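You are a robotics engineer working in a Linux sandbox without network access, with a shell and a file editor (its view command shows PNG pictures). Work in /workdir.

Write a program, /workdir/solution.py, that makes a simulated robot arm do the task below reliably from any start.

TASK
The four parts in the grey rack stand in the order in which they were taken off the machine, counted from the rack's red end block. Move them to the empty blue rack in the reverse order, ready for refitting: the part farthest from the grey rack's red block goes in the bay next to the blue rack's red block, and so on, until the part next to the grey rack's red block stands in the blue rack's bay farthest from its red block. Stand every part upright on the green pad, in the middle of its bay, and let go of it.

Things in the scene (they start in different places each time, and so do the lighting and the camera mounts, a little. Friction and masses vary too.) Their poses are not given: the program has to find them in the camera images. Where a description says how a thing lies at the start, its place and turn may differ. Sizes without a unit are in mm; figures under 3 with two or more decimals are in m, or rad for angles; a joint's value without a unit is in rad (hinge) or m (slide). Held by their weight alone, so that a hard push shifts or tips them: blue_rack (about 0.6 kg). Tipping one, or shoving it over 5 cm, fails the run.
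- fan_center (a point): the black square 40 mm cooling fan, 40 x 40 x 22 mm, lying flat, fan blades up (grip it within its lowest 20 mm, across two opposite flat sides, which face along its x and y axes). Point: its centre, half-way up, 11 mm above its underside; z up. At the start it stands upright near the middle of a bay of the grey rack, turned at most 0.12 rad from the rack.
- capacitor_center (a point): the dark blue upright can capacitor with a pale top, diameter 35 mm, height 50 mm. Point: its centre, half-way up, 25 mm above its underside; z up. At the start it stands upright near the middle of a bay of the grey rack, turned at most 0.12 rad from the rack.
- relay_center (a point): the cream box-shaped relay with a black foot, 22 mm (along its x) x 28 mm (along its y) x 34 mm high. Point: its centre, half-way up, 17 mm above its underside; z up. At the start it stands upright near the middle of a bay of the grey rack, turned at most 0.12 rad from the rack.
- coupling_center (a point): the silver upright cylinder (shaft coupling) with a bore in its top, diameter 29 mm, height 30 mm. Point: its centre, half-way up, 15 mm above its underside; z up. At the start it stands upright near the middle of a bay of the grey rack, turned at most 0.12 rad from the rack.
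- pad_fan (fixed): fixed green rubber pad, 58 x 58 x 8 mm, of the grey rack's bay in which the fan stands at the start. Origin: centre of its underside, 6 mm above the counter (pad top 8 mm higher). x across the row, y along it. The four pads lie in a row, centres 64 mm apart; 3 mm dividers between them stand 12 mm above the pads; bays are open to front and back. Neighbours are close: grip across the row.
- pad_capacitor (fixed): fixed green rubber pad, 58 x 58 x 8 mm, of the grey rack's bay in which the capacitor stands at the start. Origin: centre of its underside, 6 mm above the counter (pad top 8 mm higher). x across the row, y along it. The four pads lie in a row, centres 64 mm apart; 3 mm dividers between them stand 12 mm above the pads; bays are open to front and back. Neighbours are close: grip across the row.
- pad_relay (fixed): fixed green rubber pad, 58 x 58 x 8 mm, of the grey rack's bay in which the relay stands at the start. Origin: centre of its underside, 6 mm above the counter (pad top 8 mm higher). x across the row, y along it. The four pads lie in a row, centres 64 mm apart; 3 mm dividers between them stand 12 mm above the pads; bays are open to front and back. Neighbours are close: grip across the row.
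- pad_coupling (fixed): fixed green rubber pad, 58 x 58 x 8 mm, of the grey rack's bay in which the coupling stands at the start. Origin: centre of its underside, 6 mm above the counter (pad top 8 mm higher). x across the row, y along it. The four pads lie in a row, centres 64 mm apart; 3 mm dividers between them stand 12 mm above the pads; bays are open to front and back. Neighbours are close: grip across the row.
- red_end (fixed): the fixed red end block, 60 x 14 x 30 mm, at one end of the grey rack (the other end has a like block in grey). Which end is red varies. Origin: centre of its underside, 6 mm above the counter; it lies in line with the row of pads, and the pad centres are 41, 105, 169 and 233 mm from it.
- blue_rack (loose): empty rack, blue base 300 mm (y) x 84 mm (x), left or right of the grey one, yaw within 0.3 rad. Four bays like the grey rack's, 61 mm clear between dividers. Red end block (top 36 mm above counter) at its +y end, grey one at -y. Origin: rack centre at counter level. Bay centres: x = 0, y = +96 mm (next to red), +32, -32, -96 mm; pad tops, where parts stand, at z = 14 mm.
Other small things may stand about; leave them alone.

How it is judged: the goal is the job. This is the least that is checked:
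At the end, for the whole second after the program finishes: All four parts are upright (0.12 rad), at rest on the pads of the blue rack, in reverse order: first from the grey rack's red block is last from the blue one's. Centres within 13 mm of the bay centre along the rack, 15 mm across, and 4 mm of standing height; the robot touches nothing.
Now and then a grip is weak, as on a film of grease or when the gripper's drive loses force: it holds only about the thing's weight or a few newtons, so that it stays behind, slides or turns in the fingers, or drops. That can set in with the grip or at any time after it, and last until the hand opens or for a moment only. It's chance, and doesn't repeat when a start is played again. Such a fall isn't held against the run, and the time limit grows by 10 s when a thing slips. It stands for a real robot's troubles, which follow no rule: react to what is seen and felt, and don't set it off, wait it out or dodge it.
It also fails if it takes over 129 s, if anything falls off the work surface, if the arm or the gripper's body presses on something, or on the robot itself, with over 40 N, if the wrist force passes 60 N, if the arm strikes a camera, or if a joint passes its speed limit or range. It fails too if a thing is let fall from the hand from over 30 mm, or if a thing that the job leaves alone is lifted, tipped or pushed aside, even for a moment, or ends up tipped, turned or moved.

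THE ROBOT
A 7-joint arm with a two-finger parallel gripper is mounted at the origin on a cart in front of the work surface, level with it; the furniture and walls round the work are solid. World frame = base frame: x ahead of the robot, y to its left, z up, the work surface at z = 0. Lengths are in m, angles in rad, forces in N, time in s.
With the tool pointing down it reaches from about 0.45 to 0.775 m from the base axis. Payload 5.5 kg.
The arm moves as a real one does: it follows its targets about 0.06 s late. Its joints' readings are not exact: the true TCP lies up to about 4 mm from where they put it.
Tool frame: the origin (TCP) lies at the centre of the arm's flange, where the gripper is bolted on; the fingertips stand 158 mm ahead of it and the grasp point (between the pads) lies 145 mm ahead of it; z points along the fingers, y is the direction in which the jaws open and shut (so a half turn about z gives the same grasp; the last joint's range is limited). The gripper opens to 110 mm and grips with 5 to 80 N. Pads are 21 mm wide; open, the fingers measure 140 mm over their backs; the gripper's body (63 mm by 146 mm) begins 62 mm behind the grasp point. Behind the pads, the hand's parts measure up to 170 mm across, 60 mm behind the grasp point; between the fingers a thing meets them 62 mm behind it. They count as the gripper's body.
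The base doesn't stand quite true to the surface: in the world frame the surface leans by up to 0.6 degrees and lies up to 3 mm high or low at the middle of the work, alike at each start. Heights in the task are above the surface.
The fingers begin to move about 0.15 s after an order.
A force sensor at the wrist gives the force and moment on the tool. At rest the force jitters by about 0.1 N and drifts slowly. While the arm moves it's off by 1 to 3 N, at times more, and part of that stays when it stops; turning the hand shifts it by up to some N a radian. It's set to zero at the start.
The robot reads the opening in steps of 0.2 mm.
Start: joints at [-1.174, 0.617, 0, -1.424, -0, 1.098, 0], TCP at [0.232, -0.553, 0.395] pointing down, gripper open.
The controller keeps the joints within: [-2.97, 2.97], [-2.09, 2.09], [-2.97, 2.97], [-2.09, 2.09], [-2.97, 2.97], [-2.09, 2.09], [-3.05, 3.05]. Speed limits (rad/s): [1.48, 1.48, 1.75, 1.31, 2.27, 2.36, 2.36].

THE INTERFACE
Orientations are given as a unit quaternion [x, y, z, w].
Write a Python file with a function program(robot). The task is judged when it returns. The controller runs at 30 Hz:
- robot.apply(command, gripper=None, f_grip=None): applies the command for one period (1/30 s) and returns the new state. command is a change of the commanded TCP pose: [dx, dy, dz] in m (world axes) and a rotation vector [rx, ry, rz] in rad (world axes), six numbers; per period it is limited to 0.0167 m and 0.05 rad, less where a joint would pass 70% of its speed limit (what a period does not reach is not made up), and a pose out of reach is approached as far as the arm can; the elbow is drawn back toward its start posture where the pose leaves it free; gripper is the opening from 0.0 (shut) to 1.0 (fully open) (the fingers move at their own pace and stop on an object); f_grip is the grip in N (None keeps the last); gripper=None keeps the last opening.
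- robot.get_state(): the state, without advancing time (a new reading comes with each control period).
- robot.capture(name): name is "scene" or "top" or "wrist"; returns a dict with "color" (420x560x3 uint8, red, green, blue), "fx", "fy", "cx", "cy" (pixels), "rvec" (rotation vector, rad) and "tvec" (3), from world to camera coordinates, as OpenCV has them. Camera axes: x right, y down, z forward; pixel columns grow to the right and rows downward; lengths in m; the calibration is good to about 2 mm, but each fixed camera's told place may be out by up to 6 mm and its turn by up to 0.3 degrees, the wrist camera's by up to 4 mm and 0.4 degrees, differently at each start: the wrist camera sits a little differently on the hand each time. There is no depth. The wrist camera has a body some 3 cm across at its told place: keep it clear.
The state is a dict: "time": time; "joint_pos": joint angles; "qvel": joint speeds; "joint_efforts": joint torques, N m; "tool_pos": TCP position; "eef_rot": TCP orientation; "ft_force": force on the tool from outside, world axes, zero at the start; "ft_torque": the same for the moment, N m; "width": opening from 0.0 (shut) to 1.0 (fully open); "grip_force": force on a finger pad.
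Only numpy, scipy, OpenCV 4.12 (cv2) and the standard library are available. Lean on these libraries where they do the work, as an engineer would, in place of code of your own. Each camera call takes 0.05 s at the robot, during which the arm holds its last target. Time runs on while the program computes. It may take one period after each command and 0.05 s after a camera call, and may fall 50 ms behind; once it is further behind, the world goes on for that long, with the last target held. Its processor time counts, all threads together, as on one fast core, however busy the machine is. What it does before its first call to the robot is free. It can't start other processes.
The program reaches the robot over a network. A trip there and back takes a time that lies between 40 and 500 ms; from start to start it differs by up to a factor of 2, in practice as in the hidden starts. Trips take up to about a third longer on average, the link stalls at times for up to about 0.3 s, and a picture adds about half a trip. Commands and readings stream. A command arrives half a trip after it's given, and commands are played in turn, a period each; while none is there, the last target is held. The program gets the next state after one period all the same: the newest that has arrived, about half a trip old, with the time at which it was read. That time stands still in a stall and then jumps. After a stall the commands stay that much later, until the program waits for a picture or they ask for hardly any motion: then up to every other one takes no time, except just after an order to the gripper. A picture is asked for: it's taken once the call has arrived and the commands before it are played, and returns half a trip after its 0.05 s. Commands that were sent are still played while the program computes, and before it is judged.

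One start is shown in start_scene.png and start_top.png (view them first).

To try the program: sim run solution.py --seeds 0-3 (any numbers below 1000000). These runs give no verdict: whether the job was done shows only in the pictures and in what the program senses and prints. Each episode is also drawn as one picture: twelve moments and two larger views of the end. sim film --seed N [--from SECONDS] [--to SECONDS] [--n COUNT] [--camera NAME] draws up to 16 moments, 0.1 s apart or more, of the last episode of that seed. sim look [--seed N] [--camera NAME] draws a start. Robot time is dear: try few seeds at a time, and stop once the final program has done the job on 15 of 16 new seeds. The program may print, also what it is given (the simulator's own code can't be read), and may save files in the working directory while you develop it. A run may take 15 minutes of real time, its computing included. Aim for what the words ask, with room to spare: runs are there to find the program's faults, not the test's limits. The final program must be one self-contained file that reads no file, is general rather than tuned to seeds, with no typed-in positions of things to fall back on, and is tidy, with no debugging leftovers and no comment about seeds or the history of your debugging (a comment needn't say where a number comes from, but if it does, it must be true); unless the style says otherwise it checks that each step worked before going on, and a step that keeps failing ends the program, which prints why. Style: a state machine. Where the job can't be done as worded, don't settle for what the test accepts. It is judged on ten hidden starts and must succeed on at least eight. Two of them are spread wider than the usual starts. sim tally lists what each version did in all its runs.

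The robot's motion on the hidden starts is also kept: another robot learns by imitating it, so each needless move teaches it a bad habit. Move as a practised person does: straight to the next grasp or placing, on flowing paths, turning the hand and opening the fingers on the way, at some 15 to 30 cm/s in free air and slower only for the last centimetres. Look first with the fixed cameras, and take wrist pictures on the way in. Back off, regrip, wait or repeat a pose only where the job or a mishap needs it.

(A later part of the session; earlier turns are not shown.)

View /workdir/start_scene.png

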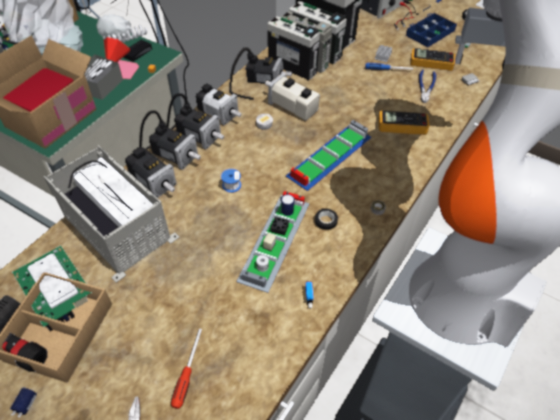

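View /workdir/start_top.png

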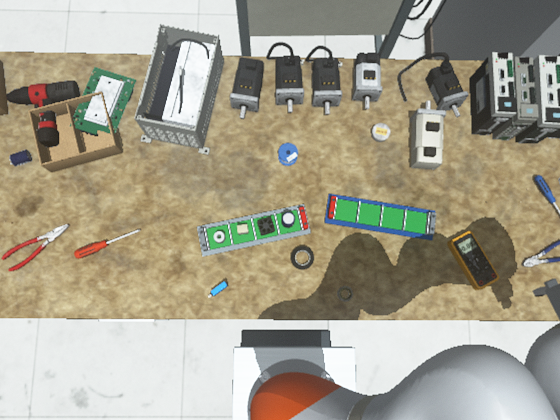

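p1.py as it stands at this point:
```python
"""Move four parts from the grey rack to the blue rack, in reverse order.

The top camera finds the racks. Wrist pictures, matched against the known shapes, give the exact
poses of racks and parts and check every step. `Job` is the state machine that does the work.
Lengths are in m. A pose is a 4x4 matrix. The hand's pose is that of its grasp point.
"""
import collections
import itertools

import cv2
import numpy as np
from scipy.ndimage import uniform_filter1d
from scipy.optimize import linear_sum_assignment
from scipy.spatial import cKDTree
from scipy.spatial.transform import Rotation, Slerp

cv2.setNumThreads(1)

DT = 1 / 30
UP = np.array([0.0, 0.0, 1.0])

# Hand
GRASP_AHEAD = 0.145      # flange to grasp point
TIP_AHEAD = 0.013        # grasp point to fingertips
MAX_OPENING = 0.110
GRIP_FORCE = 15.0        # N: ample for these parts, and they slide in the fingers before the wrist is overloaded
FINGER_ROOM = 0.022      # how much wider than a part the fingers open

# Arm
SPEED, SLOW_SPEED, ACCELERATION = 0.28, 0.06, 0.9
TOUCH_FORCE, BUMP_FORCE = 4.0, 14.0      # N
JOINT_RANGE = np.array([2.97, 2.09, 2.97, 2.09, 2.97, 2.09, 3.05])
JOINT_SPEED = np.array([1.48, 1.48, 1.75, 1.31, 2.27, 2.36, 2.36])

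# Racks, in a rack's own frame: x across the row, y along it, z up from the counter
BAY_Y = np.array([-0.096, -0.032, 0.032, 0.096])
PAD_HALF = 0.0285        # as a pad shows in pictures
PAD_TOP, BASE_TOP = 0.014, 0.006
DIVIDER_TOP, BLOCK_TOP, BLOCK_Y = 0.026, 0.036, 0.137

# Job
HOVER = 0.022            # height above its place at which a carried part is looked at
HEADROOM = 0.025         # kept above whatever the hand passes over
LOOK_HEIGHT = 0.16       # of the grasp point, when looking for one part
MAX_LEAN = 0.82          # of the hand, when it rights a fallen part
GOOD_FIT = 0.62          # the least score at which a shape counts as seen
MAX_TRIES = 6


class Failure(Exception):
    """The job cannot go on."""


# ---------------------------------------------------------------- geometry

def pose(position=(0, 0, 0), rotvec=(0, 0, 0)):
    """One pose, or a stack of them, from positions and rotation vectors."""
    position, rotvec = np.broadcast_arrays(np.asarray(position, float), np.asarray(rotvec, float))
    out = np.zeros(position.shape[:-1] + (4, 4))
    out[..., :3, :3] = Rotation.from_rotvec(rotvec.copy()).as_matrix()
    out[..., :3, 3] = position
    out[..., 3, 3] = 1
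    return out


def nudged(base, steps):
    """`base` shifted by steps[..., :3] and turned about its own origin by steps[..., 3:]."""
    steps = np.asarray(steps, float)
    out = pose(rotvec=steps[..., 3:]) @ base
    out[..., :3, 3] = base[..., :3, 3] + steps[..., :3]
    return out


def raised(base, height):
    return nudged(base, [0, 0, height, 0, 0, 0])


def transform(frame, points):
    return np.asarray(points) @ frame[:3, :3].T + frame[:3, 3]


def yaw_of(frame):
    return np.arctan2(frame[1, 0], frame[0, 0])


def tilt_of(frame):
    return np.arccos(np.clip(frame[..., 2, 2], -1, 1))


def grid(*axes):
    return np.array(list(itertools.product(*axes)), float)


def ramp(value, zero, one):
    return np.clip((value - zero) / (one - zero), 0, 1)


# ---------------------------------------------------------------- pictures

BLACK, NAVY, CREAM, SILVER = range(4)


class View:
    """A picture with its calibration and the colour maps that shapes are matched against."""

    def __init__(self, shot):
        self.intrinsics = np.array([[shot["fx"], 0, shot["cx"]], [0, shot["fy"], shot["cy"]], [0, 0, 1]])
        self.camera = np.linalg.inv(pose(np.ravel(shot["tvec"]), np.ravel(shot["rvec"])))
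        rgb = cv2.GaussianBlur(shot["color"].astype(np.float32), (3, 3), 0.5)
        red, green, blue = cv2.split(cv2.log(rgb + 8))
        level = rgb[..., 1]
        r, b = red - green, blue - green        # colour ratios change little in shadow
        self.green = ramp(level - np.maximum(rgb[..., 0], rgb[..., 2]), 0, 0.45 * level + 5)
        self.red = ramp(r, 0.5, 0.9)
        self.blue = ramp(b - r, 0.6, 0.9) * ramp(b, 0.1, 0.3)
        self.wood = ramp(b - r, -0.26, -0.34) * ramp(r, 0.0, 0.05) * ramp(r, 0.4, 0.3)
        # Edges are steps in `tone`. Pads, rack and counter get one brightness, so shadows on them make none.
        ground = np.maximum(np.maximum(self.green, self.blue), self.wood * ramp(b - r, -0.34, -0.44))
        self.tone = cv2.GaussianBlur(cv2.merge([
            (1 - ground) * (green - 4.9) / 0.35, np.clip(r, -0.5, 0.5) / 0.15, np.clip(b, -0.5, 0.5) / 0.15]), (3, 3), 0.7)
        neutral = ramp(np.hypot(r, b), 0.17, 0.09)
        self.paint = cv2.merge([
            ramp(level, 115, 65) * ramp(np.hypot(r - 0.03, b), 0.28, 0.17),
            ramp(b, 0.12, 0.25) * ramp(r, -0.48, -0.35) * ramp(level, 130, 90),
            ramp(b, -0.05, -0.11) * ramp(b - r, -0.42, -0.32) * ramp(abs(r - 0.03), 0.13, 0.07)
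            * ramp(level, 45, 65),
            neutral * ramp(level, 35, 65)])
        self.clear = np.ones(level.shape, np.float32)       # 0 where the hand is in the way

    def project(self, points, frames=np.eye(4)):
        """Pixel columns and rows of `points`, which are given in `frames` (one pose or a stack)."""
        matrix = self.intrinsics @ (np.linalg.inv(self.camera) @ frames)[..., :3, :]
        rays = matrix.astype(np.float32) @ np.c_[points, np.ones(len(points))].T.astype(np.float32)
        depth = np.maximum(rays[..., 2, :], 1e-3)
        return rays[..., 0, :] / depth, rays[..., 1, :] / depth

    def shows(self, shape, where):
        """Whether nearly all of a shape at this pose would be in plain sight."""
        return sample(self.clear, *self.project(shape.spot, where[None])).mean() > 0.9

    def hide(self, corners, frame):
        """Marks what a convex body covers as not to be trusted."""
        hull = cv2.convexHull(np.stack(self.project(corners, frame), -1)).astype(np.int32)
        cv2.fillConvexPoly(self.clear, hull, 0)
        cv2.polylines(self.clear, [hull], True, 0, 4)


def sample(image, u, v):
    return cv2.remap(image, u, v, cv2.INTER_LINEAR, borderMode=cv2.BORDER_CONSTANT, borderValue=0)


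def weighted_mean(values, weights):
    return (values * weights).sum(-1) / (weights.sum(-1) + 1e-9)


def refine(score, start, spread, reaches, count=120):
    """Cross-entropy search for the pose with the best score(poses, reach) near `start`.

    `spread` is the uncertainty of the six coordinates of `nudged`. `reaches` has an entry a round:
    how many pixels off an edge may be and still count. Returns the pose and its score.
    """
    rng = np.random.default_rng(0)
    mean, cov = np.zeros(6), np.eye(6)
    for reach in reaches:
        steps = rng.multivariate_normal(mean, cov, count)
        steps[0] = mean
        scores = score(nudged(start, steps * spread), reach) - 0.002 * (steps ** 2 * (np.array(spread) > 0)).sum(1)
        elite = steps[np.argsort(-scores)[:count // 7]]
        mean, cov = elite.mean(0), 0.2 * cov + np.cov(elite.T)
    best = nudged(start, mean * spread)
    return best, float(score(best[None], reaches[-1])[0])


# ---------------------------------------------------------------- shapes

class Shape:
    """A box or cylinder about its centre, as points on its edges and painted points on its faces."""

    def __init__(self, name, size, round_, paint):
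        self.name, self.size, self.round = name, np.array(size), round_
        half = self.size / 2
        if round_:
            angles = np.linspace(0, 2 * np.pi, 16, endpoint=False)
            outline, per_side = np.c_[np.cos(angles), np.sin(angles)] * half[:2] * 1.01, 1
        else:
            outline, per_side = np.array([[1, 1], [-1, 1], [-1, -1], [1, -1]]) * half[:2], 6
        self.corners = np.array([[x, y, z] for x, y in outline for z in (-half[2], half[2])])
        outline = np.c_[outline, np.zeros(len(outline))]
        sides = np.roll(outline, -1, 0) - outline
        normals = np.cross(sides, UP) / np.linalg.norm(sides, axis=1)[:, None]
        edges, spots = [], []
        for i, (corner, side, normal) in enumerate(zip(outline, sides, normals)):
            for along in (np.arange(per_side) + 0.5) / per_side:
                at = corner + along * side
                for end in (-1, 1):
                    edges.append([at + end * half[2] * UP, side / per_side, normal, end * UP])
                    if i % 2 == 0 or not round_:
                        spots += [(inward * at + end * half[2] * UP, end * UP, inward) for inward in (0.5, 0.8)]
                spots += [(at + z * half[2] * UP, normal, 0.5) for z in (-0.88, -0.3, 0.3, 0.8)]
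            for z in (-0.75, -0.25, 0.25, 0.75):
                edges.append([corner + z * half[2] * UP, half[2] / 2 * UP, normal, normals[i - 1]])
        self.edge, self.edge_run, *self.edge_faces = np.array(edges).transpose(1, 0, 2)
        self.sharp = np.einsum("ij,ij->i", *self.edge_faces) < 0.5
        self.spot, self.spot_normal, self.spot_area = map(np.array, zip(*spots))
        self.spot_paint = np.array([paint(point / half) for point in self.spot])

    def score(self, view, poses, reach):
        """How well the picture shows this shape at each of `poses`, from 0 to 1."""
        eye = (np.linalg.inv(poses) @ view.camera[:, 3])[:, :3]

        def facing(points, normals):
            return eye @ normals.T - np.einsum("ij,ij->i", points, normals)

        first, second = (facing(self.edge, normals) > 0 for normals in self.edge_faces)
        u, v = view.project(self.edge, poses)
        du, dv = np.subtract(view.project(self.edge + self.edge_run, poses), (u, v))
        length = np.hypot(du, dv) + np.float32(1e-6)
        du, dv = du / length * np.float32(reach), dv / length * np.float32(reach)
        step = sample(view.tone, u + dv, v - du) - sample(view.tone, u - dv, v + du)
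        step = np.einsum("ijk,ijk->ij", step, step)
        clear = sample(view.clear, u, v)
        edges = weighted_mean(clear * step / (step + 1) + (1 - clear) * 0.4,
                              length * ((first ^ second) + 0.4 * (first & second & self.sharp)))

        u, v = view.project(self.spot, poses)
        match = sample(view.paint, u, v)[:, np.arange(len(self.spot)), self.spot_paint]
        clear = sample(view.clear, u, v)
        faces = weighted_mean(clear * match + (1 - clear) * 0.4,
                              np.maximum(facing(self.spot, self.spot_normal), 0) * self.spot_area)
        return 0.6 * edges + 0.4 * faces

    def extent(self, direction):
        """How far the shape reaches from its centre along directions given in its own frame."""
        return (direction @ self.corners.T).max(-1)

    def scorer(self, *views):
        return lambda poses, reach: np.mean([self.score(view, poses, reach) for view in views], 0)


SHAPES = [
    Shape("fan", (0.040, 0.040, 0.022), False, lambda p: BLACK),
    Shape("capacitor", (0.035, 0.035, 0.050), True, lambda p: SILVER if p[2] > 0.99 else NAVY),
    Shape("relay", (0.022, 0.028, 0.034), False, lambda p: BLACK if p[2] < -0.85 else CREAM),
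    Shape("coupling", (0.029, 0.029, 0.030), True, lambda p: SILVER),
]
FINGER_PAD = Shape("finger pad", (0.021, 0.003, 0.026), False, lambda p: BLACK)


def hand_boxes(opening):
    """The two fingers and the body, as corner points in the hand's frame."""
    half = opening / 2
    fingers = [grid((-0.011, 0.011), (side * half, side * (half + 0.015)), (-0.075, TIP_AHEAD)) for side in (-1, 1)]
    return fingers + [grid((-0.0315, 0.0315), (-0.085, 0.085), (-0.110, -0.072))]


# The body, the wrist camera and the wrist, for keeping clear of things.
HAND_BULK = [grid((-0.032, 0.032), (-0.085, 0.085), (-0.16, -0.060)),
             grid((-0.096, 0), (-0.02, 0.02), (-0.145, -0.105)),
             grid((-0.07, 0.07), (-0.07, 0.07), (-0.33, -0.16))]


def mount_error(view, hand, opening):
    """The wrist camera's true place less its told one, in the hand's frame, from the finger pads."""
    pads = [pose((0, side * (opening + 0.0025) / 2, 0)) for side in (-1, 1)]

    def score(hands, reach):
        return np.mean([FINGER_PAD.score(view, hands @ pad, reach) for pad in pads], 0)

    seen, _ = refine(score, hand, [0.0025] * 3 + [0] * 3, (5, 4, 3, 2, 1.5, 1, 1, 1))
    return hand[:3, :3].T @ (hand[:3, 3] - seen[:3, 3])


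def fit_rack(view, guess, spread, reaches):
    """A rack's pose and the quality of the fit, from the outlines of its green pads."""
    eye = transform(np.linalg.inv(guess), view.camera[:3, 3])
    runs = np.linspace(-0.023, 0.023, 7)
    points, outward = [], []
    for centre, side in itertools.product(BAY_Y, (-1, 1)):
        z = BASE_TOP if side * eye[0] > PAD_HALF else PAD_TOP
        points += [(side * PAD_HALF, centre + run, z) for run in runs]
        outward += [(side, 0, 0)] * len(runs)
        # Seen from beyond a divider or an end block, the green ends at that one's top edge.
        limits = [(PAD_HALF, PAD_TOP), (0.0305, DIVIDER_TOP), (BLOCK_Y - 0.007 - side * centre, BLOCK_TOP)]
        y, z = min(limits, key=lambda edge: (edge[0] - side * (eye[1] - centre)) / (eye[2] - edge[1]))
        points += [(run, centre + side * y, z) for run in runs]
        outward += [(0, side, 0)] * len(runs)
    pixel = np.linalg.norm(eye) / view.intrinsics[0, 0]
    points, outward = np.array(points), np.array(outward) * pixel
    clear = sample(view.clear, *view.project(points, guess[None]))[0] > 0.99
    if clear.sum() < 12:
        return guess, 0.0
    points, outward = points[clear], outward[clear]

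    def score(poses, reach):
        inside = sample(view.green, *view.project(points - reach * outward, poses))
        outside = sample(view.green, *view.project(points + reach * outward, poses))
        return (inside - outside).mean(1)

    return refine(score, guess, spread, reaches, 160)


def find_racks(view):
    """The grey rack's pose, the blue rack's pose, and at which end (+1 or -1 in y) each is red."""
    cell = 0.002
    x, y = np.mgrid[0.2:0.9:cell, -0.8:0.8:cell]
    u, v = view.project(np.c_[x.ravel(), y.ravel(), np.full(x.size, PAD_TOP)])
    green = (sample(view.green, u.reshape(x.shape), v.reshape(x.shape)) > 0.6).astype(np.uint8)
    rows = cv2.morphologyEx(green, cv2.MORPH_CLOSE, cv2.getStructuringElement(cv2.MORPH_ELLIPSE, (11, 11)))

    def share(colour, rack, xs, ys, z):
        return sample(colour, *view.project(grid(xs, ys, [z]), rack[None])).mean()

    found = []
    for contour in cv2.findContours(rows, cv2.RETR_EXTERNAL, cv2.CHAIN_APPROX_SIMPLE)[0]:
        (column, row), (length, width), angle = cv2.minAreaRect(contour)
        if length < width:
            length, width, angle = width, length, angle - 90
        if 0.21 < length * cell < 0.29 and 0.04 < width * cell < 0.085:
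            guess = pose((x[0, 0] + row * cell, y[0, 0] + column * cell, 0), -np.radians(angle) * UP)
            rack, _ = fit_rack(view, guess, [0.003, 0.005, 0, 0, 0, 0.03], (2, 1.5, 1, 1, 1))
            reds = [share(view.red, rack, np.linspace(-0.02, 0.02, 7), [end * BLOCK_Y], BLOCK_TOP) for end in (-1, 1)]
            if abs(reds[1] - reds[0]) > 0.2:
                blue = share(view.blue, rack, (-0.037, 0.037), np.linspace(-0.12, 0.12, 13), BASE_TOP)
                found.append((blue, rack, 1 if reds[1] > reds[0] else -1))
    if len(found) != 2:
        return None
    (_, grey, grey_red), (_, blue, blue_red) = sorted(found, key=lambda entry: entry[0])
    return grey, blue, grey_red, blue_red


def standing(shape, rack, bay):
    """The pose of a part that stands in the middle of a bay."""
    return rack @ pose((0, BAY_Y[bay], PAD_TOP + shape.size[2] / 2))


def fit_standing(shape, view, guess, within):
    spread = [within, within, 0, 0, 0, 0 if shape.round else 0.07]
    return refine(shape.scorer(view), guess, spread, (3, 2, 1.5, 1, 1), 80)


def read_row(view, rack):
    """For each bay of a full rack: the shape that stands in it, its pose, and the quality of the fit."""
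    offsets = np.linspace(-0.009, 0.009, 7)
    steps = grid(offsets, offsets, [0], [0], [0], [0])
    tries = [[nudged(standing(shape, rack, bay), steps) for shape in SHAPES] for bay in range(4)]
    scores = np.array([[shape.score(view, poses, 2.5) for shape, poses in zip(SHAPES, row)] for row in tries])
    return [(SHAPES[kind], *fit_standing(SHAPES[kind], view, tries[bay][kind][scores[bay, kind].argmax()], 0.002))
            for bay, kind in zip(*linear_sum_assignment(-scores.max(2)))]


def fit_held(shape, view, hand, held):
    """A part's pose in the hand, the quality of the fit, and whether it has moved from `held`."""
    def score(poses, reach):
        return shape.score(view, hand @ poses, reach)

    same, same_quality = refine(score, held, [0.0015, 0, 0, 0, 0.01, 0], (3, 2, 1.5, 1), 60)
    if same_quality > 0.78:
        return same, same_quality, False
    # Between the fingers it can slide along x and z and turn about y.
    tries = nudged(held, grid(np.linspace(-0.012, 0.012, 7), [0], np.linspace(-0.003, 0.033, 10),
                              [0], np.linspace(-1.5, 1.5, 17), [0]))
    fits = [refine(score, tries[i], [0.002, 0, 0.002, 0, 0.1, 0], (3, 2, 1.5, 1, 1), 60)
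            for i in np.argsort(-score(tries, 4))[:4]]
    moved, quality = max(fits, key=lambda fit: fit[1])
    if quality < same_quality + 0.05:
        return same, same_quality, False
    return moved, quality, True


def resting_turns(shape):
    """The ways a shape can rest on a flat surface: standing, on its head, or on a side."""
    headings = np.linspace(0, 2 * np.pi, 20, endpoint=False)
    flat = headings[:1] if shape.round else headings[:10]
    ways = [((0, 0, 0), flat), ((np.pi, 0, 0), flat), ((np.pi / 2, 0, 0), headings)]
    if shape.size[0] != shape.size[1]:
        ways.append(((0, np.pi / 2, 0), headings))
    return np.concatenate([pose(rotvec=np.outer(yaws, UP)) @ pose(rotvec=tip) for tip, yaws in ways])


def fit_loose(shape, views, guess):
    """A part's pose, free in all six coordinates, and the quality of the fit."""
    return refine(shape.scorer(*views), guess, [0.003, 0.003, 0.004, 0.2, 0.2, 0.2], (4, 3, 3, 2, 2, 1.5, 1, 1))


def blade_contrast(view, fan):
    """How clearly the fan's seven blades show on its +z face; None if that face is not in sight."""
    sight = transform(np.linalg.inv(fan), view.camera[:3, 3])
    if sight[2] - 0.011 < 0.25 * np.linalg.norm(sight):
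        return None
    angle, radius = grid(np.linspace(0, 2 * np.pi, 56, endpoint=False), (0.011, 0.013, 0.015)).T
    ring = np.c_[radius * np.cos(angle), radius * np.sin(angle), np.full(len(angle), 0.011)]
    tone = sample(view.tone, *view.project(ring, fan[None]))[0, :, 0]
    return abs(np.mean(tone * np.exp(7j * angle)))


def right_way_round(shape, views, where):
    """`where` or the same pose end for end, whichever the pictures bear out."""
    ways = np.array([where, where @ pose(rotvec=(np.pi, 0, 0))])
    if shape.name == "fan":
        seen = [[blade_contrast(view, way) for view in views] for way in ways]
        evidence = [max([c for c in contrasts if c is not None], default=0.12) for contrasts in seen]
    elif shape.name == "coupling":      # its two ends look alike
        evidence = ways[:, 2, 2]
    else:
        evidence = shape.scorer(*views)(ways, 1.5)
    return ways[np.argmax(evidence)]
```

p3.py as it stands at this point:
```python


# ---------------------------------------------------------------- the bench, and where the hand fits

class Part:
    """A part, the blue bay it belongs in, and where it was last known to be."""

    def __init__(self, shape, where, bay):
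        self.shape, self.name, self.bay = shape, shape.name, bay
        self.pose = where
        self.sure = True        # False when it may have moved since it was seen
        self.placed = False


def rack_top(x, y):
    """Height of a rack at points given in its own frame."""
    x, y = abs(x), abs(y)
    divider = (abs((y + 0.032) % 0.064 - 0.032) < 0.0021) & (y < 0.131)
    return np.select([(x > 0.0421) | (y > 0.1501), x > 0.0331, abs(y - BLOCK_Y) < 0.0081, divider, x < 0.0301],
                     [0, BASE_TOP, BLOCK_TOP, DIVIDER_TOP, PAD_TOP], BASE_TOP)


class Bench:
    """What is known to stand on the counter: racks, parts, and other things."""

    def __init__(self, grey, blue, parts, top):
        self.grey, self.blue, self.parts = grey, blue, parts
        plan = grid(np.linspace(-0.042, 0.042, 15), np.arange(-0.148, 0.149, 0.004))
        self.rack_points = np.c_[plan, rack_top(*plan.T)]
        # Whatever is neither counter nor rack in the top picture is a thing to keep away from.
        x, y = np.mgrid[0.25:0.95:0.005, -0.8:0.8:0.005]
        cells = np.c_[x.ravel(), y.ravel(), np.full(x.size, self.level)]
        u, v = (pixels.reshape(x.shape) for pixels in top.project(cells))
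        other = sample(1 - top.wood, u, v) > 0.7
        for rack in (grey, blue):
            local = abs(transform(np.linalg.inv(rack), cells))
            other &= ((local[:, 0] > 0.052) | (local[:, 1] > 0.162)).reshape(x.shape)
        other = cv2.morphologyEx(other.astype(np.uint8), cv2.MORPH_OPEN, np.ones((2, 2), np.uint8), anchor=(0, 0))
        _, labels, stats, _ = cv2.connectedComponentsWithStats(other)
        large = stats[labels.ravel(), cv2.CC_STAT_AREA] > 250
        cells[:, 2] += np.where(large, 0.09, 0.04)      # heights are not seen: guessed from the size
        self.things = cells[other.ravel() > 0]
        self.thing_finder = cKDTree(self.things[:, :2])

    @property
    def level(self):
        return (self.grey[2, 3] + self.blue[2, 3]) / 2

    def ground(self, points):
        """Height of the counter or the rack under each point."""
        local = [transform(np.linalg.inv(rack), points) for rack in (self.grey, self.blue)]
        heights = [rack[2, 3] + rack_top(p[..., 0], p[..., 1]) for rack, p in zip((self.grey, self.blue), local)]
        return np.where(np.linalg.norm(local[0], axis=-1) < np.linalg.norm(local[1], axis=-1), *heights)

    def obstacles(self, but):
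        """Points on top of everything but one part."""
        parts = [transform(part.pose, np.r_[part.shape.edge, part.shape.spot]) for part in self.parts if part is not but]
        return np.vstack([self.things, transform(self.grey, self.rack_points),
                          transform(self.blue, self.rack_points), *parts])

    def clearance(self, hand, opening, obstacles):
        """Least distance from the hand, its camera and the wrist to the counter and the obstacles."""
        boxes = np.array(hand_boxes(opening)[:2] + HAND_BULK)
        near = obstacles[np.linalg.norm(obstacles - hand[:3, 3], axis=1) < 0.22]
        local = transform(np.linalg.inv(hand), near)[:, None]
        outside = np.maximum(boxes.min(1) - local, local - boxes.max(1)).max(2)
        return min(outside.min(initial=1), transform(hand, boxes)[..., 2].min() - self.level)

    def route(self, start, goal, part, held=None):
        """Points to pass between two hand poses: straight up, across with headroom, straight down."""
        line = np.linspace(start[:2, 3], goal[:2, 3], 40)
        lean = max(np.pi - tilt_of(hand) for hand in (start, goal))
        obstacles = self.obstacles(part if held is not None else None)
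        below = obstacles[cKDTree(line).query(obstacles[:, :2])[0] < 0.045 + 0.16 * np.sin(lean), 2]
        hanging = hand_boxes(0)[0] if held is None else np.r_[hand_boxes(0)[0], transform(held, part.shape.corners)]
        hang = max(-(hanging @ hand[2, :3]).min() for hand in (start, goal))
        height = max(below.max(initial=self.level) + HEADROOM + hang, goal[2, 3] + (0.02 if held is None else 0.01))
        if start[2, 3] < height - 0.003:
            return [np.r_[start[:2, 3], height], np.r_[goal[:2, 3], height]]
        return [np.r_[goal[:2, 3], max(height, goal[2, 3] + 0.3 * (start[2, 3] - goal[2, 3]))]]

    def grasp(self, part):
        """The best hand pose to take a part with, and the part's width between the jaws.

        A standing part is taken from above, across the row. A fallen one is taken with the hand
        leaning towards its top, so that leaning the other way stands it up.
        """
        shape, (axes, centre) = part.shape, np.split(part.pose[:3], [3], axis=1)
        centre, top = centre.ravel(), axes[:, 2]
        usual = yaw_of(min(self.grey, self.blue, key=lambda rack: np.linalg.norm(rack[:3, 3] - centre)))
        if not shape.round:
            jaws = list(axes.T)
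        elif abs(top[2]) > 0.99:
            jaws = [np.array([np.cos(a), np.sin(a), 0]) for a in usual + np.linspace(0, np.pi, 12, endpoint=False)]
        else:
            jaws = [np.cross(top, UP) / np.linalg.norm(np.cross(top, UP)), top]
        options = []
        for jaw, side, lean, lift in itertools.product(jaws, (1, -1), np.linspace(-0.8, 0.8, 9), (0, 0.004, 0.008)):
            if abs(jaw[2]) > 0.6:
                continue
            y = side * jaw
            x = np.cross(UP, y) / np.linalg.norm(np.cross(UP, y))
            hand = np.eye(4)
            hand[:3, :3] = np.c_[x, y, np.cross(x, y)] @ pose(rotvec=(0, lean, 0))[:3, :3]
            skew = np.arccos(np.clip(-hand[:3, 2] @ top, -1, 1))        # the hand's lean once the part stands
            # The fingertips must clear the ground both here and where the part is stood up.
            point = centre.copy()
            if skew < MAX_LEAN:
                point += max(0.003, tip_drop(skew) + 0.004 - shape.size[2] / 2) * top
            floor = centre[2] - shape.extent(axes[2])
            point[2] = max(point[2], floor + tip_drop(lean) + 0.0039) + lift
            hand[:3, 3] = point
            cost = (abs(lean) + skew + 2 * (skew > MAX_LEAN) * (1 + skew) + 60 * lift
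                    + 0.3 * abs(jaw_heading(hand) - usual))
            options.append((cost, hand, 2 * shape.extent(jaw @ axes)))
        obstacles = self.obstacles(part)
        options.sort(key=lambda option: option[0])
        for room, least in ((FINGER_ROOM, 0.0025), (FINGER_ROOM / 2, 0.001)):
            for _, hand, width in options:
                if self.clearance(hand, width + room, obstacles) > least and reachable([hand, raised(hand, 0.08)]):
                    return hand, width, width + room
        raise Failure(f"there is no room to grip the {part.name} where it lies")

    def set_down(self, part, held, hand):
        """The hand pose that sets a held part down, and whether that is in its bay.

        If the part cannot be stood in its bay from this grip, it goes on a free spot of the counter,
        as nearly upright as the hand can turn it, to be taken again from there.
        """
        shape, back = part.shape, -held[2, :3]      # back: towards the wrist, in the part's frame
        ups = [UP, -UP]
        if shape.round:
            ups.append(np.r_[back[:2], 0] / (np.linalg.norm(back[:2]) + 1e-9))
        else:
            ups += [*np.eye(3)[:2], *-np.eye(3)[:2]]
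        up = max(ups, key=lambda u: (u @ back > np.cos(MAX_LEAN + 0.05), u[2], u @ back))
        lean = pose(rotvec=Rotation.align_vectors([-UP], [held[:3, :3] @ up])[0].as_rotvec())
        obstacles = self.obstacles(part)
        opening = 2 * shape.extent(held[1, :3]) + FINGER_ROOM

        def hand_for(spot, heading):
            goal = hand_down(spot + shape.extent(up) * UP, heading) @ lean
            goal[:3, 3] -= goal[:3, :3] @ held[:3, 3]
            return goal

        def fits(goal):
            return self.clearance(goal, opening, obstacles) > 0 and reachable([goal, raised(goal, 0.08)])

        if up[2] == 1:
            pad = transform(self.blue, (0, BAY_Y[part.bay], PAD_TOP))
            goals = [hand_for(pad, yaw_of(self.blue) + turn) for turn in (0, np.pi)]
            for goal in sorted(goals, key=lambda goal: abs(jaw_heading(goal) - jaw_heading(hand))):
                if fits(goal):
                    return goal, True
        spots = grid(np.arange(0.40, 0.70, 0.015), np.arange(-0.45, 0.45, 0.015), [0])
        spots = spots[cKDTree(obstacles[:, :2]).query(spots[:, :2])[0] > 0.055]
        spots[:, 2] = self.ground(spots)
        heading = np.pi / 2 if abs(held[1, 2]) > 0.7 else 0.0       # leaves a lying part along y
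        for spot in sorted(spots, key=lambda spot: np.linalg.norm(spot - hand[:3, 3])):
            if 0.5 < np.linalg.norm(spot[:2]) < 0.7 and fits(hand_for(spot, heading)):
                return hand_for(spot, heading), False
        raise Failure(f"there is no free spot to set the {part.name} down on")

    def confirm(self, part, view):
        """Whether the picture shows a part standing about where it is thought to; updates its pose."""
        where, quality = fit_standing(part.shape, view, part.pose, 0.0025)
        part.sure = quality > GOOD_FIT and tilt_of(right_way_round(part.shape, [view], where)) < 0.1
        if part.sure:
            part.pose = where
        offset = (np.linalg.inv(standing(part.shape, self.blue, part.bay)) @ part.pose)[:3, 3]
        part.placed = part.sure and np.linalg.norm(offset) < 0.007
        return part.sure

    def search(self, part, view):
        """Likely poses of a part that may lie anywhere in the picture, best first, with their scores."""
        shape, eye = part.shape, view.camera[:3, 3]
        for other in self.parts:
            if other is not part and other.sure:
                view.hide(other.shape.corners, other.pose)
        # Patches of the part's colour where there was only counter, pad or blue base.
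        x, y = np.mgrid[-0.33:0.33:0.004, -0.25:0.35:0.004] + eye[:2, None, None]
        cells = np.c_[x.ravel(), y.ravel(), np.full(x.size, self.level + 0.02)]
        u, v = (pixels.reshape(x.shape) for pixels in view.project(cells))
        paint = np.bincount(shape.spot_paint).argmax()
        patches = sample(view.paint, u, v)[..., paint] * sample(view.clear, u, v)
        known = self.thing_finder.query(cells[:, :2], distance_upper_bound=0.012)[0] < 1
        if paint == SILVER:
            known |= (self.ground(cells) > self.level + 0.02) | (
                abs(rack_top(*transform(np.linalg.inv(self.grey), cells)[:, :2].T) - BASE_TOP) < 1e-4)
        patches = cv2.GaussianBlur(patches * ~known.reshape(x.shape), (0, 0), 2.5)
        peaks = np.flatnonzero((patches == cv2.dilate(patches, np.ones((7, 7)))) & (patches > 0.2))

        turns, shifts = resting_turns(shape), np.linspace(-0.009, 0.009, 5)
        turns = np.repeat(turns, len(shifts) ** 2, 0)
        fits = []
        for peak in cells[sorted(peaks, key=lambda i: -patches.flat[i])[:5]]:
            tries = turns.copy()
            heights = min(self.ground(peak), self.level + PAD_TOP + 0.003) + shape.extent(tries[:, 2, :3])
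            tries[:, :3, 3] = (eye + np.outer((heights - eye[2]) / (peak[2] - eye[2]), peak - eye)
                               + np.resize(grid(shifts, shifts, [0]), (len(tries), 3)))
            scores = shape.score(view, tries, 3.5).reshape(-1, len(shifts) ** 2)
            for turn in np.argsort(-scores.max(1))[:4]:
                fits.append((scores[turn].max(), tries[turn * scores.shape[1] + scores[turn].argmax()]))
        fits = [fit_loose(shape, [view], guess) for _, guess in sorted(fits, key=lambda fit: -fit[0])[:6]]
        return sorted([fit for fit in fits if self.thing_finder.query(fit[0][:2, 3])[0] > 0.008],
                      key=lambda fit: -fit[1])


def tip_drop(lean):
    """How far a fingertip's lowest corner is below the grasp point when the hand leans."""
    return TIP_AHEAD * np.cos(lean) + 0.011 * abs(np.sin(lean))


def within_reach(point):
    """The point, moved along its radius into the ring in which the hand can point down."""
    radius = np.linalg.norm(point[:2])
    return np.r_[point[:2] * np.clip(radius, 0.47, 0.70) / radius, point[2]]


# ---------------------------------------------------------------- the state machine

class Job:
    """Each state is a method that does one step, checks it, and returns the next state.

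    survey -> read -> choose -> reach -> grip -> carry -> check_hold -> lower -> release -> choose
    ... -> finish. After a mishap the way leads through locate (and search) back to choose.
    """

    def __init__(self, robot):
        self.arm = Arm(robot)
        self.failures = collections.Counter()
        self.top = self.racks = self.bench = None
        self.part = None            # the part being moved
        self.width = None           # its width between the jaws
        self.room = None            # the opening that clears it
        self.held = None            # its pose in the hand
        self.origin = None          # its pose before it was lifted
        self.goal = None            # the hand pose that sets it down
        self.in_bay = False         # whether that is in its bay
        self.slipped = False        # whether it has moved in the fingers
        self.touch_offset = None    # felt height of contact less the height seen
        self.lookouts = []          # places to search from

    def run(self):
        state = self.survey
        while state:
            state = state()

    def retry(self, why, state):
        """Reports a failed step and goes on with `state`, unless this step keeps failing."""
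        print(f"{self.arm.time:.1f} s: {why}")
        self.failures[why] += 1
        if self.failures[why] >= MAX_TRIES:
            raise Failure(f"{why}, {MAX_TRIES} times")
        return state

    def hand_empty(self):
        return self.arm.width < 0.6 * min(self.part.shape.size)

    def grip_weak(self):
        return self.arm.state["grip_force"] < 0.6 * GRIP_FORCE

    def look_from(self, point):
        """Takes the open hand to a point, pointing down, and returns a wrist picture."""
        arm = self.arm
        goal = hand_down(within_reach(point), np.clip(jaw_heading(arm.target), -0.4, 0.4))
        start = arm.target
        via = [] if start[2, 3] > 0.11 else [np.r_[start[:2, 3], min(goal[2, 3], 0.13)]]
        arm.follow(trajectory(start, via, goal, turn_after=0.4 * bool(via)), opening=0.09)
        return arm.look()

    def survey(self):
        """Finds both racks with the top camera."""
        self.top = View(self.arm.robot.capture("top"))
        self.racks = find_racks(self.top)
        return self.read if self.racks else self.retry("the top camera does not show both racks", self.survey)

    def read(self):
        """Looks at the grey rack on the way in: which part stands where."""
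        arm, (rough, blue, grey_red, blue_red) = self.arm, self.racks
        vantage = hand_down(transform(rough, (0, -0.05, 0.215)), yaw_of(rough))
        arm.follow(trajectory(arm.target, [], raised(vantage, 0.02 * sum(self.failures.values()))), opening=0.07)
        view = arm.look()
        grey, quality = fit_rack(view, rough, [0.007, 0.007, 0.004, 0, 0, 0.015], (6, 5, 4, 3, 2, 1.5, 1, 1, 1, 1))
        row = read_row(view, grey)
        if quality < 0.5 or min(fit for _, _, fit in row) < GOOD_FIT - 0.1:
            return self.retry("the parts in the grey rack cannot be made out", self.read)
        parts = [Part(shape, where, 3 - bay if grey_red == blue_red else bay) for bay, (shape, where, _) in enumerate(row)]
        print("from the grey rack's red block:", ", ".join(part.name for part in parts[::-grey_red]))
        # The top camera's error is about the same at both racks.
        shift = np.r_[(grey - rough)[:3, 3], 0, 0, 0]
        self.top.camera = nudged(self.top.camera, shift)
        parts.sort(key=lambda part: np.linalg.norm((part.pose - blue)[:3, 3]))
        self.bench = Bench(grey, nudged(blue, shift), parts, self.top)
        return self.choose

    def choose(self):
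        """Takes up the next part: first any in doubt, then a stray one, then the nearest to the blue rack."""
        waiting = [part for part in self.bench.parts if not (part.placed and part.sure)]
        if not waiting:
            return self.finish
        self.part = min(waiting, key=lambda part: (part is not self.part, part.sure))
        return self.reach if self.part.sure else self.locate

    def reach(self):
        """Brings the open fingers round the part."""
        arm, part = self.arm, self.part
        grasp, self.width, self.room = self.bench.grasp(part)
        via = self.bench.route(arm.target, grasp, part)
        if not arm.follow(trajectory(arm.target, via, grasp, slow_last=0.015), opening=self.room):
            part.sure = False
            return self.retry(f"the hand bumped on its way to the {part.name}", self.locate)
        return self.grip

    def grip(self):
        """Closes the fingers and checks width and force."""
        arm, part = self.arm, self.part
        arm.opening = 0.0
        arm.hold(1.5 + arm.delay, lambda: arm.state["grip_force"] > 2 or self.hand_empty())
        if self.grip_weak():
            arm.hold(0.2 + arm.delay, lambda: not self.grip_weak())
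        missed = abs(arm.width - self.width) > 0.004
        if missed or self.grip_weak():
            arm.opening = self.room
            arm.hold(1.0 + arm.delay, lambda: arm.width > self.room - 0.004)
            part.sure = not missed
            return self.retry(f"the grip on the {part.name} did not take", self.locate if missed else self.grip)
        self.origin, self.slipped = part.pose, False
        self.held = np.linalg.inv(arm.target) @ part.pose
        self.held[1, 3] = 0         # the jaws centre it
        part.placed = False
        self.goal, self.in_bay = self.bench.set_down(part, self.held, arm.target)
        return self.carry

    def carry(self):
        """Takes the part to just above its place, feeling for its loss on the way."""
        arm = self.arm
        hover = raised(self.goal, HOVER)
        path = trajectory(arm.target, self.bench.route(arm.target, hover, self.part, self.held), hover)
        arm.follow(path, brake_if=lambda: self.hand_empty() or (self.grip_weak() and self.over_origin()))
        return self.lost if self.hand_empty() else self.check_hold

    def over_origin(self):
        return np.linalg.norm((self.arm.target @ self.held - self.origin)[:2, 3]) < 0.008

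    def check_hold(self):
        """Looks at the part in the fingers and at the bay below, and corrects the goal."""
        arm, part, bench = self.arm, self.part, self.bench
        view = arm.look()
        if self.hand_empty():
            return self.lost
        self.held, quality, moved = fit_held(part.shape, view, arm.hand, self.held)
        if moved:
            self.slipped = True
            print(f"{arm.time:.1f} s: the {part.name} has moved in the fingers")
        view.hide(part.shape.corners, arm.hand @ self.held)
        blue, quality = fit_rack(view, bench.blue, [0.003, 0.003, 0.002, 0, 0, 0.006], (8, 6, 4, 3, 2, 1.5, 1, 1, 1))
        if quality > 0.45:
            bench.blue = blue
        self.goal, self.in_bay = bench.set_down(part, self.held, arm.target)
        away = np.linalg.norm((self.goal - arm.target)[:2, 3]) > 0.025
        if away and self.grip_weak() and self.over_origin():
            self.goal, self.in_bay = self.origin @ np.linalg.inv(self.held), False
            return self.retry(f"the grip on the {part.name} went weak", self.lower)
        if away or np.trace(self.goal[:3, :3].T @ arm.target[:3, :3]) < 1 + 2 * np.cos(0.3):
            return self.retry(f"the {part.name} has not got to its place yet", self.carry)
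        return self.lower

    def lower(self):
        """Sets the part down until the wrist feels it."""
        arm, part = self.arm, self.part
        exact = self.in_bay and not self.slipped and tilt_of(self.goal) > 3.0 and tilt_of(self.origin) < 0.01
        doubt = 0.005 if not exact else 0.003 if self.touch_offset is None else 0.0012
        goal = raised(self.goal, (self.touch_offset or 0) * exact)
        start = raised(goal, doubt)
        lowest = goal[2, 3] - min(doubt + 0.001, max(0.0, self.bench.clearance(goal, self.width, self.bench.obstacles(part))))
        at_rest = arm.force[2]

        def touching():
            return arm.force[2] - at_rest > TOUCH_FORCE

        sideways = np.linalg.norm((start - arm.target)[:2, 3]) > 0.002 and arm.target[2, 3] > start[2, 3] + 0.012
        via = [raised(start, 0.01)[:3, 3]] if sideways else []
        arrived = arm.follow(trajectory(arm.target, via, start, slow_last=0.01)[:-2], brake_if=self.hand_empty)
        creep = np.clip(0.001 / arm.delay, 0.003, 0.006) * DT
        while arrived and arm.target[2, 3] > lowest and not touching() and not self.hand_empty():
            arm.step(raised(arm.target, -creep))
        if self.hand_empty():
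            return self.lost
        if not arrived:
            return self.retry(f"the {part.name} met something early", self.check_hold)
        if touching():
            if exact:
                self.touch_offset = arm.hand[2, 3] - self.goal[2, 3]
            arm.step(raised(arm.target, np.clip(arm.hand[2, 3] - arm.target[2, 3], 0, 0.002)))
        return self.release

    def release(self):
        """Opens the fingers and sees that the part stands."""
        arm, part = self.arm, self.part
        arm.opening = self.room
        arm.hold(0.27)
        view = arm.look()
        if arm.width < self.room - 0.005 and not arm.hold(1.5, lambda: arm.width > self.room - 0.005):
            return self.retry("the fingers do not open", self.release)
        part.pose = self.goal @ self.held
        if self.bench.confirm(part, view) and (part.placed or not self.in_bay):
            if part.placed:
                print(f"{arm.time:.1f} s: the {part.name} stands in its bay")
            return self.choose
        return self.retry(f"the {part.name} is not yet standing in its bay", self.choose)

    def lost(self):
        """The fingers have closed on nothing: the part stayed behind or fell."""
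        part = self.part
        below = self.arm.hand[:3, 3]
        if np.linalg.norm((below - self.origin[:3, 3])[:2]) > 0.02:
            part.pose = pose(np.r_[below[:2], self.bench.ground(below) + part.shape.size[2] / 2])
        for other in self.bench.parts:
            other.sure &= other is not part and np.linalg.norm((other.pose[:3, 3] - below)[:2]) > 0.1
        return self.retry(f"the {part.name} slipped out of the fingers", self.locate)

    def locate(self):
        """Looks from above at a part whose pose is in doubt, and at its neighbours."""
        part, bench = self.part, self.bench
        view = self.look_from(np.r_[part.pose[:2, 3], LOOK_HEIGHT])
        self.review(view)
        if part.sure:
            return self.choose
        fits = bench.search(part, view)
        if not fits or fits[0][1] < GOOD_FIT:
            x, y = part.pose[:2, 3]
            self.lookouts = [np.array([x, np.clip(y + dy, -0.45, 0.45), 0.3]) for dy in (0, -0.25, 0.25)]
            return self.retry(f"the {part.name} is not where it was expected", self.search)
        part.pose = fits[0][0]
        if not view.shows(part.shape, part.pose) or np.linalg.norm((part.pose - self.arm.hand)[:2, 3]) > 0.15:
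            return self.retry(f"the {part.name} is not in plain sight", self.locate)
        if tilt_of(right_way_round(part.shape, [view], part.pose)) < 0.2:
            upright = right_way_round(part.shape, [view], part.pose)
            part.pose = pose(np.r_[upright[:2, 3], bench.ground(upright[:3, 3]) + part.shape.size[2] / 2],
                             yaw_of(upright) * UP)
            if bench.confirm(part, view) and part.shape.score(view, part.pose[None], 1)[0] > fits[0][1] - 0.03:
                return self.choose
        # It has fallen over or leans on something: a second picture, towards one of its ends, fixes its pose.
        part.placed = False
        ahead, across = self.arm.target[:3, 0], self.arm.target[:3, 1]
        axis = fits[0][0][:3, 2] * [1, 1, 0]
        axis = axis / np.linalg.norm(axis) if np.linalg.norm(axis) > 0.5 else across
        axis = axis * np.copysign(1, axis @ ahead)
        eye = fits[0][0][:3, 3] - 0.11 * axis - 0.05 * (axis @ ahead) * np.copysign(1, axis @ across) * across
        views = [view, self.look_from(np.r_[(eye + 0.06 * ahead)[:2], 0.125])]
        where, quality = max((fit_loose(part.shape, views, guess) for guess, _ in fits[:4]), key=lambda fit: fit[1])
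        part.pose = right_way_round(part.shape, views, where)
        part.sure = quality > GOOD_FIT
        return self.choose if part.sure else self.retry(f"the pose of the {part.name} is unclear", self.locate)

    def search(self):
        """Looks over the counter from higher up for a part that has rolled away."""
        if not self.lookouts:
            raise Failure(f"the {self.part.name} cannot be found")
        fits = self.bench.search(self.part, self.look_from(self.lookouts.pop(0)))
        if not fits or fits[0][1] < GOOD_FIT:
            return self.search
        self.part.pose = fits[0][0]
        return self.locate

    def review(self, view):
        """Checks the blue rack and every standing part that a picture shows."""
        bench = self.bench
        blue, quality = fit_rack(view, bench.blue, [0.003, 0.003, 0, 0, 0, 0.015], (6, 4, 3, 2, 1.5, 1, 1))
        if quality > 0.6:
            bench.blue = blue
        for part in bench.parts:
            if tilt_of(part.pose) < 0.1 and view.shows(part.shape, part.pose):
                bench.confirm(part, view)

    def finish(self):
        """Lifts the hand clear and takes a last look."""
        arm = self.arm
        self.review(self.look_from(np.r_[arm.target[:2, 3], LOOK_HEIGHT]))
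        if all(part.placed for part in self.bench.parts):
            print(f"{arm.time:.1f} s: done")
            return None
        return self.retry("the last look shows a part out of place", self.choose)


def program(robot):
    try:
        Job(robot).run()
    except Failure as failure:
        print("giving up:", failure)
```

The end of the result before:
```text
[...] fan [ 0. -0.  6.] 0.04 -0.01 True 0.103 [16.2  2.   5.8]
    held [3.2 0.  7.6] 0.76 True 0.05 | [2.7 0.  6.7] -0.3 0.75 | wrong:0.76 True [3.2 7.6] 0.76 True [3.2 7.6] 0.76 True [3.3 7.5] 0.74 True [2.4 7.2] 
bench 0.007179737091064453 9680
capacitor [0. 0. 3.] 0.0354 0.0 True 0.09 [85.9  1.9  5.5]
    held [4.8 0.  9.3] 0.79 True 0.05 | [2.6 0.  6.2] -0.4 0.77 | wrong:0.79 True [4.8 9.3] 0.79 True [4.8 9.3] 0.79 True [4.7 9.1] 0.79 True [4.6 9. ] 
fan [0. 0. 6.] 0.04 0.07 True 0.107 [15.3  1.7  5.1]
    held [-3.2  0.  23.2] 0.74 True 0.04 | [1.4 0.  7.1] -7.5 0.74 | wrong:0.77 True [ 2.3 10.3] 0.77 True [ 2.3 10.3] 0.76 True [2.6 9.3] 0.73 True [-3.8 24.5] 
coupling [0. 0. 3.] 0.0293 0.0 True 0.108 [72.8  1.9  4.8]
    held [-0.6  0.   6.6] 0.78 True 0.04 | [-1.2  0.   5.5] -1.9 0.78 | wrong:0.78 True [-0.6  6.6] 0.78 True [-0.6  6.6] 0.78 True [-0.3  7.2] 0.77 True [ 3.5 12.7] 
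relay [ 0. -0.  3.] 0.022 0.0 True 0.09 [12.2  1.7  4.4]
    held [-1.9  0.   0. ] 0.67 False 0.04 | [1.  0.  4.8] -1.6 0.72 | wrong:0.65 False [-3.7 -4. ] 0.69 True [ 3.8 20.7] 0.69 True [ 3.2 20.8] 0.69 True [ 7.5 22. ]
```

```bash
cd /workdir; python3 - <<'E'
s=open('p1.py').read()
s=s.replace('''def weighted_mean(values, weights):
    return (values * weights).sum(-1) / (weights.sum(-1) + 1e-9)
''','''def weighted_mean(matches, weights, clear):
    """Mean match of a shape's points. A hidden point counts half, and as a poor match."""
    hidden = 0.5 * (1 - clear)
    return (weights * (clear * matches + hidden * 0.4)).sum(-1) / ((weights * (clear + hidden)).sum(-1) + 1e-9)
''')
s=s.replace('''        clear = sample(view.clear, u, v)
        edges = weighted_mean(clear * step / (step + 1) + (1 - clear) * 0.4,
                              length * ((first ^ second) + 0.4 * (first & second & self.sharp)))
''','''        weight = length * ((first ^ second) + 0.4 * (first & second & self.sharp))
        edges = weighted_mean(step / (step + 1), weight, sample(view.clear, u, v))
''')
s=s.replace('''        clear = sample(view.clear, u, v)
        faces = weighted_mean(clear * match + (1 - clear) * 0.4,
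                              np.maximum(facing(self.spot, self.spot_normal), 0) * self.spot_area)
''','''        weight = np.maximum(facing(self.spot, self.spot_normal), 0) * self.spot_area
        faces = weighted_mean(match, weight, sample(view.clear, u, v))
''')
s=s.replace('''    def score(poses, reach):
        return shape.score(view, hand @ poses, reach)
''','''    view = copy.copy(view)      # the fingers hide nothing of what is between them
    view.clear = np.ones_like(view.clear)
    view.hide(hand_boxes(0)[2], hand)

    def score(poses, reach):
        return shape.score(view, hand @ poses, reach)
''').replace("import itertools","import copy\nimport itertools",1)
open('p1.py','w').write(s)
s=open('p3.py').read()
old=s[s.index("        for jaw, side, lean, lift in"):s.index("        obstacles = self.obstacles(part)\n        options.sort")]
new='''        leans = np.linspace(-0.8, 0.8, 9)
        floor = centre[2] - shape.extent(axes[2])
        for jaw in [side * jaw for jaw in jaws for side in (1, -1) if abs(jaw[2]) < 0.6]:
            ahead = np.cross(UP, jaw) / np.hypot(*jaw[:2])
            hands = pose(rotvec=np.outer(leans, (0, 1, 0)))
            hands[:, :3, :3] = np.c_[ahead, jaw, np.cross(ahead, jaw)] @ hands[:, :3, :3]
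            skews = np.arccos(np.clip(-hands[:, :3, 2] @ top, -1, 1))       # the hand's lean once the part stands
            # The fingertips must clear the ground both where the part is stood up and here.
            shifts = np.maximum(0.003, tip_drop(skews) + 0.004 - shape.size[2] / 2) * (skews < MAX_LEAN)
            hands[:, :3, 3] = centre + np.outer(shifts, top)
            hands[:, 2, 3] = np.maximum(hands[:, 2, 3], floor + tip_drop(leans) + 0.004)
            costs = (abs(leans) + skews + 2 * (skews > MAX_LEAN) * (1 + skews)
                     + 0.3 * abs(jaw_heading(hands[0]) - usual))
            width = 2 * shape.extent(jaw @ axes)
            options += [(cost + 60 * lift, hand, lift, width) for cost, hand in zip(costs, hands) for lift in (0, 0.004, 0.008)]
'''
s=s.replace(old,new).replace('''            for _, hand, width in options:
''','''            for _, hand, lift, width in options:
                hand = raised(hand, lift)
''')
open('p3.py','w').write(s)
E
python3 b.py
```

```text
bench 0.008802652359008789 9789
coupling [0. 0. 3.] 0.0293 0.0 True 0.082 [8.7 2.7 8.5]
    held [-3.1  0.   0. ] 0.87 False 0.01 | [-1.6  0.   2.4] -0.6 0.81 | wrong:0.88 True [-3.3 -0.4] 0.88 True [-3.3 -0.4] 0.88 True [-3.   0.1] 0.88 True [-3.6 -0.8] 
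relay [-0.  0.  3.] 0.022 0.08 True 0.087 [3.7 2.5 8. ]
    held [0.4 0.  3.1] 0.89 True 0.06 | [-0.2  0.   2.1] -2.4 0.76 | wrong:0.89 True [0.4 3.1] 0.89 True [0.4 3.1] 0.89 True [0.3 2.9] 0.89 True [0.3 2.9] 
fan [-0.  0.  6.] 0.04 0.04 True 0.104 [3.5 2.4 6.6]
    held [ 5.5  0.  -6.6] 0.36 True 0.07 | [ 3.3  0.  -3.4] -9.5 0.34 | wrong:0.36 True [ 5.5 -6.6] 0.35 True [ 5.6 -7. ] 0.36 True [ 5.5 -6.7] 0.35 True [ 6.3 -6. ] 
bench 0.007185935974121094 9783
capacitor [-0.  0.  3.] 0.0354 -0.0 True 0.089 [6.1 2.  5.6]
    held [-1.5  0.   0. ] 0.79 False 0.01 | [0.6 0.  3.8] -0.3 0.8 | wrong:0.82 True [-0.9  1.5] 0.82 True [-0.9  1.5] 0.82 True [-0.8  1.7] 0.82 True [-0.7  1.8] 
coupling [ 0. -0.  3.] 0.0293 -0.0 True 0.104 [6.4 1.9 5.8]
    held [-1.1  0.   0. ] 0.88 False 0.01 | [-0.6  0.   0.8] -1.5 0.81 | wrong:0.89 True [-0.9  0.2] 0.89 True [-0.9  0.2] 0.89 True [-1.   0.2] 0.89 True [-1.   0.1] 
relay [0. 0. 3.] 0.022 0.01 True 0.106 [2.7 2.  6. ]
    held [1.1 0.  2.9] 0.85 True 0.05 | [2.4 0.  4.9] -2.1 0.69 | wrong:0.85 True [1.1 2.9] 0.85 True [1.1 2.9] 0.85 True [0.8 2.6] 0.85 True [0.8 2.6] 
fan [ 0. -0.  6.] 0.04 -0.01 True 0.103 [2.8 1.9 5.9]
    held [2.  0.  4.6] 0.76 True 0.05 | [2.8 0.  6.9] -0.7 0.78 | wrong:0.76 True [2.  4.6] 0.76 True [2.  4.6] 0.77 True [2.6 6.1] 0.74 True [14.3  7.4] 
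bench 0.0068128108978271484 9680
capacitor [0. 0. 3.] 0.0354 0.0 True 0.09 [6.  1.7 5.3]
    held [0.8 0.  3.6] 0.87 True 0.05 | [2.4 0.  5.8] -0.4 0.82 | wrong:0.87 True [0.8 3.6] 0.87 True [0.8 3.6] 0.87 True [0.8 3.6] 0.85 True [1.2 4.2] 
fan [0. 0. 6.] 0.04 0.07 True 0.107 [2.8 1.8 5.5]
    held [1.9 0.  7.9] 0.81 True 0.05 | [1.4 0.  7. ] -7.4 0.77 | wrong:0.81 True [1.9 7.9] 0.81 True [1.9 7.9] 0.84 True [2.2 8.1] 0.84 True [2.3 8.1] 
coupling [0. 0. 3.] 0.0293 0.0 True 0.108 [6.1 1.9 5.5]
    held [-0.6  0.   6.5] 0.9 True 0.05 | [-1.1  0.   5.6] -1.8 0.83 | wrong:0.9 True [-0.6  6.5] 0.9 True [-0.6  6.5] 0.9 True [-1.   5.8] 0.9 True [-1.   5.8] 
relay [ 0. -0.  3.] 0.022 0.0 True 0.09 [2.9 2.1 5.3]
    held [-1.9  0.   0. ] 0.85 False 0.01 | [0.7 0.  4.4] -0.0 0.78 | wrong:0.91 True [0.2 3.7] 0.91 True [0.2 3.7] 0.82 False [-0.4  0. ] 0.89 True [1.7 5.9]
```

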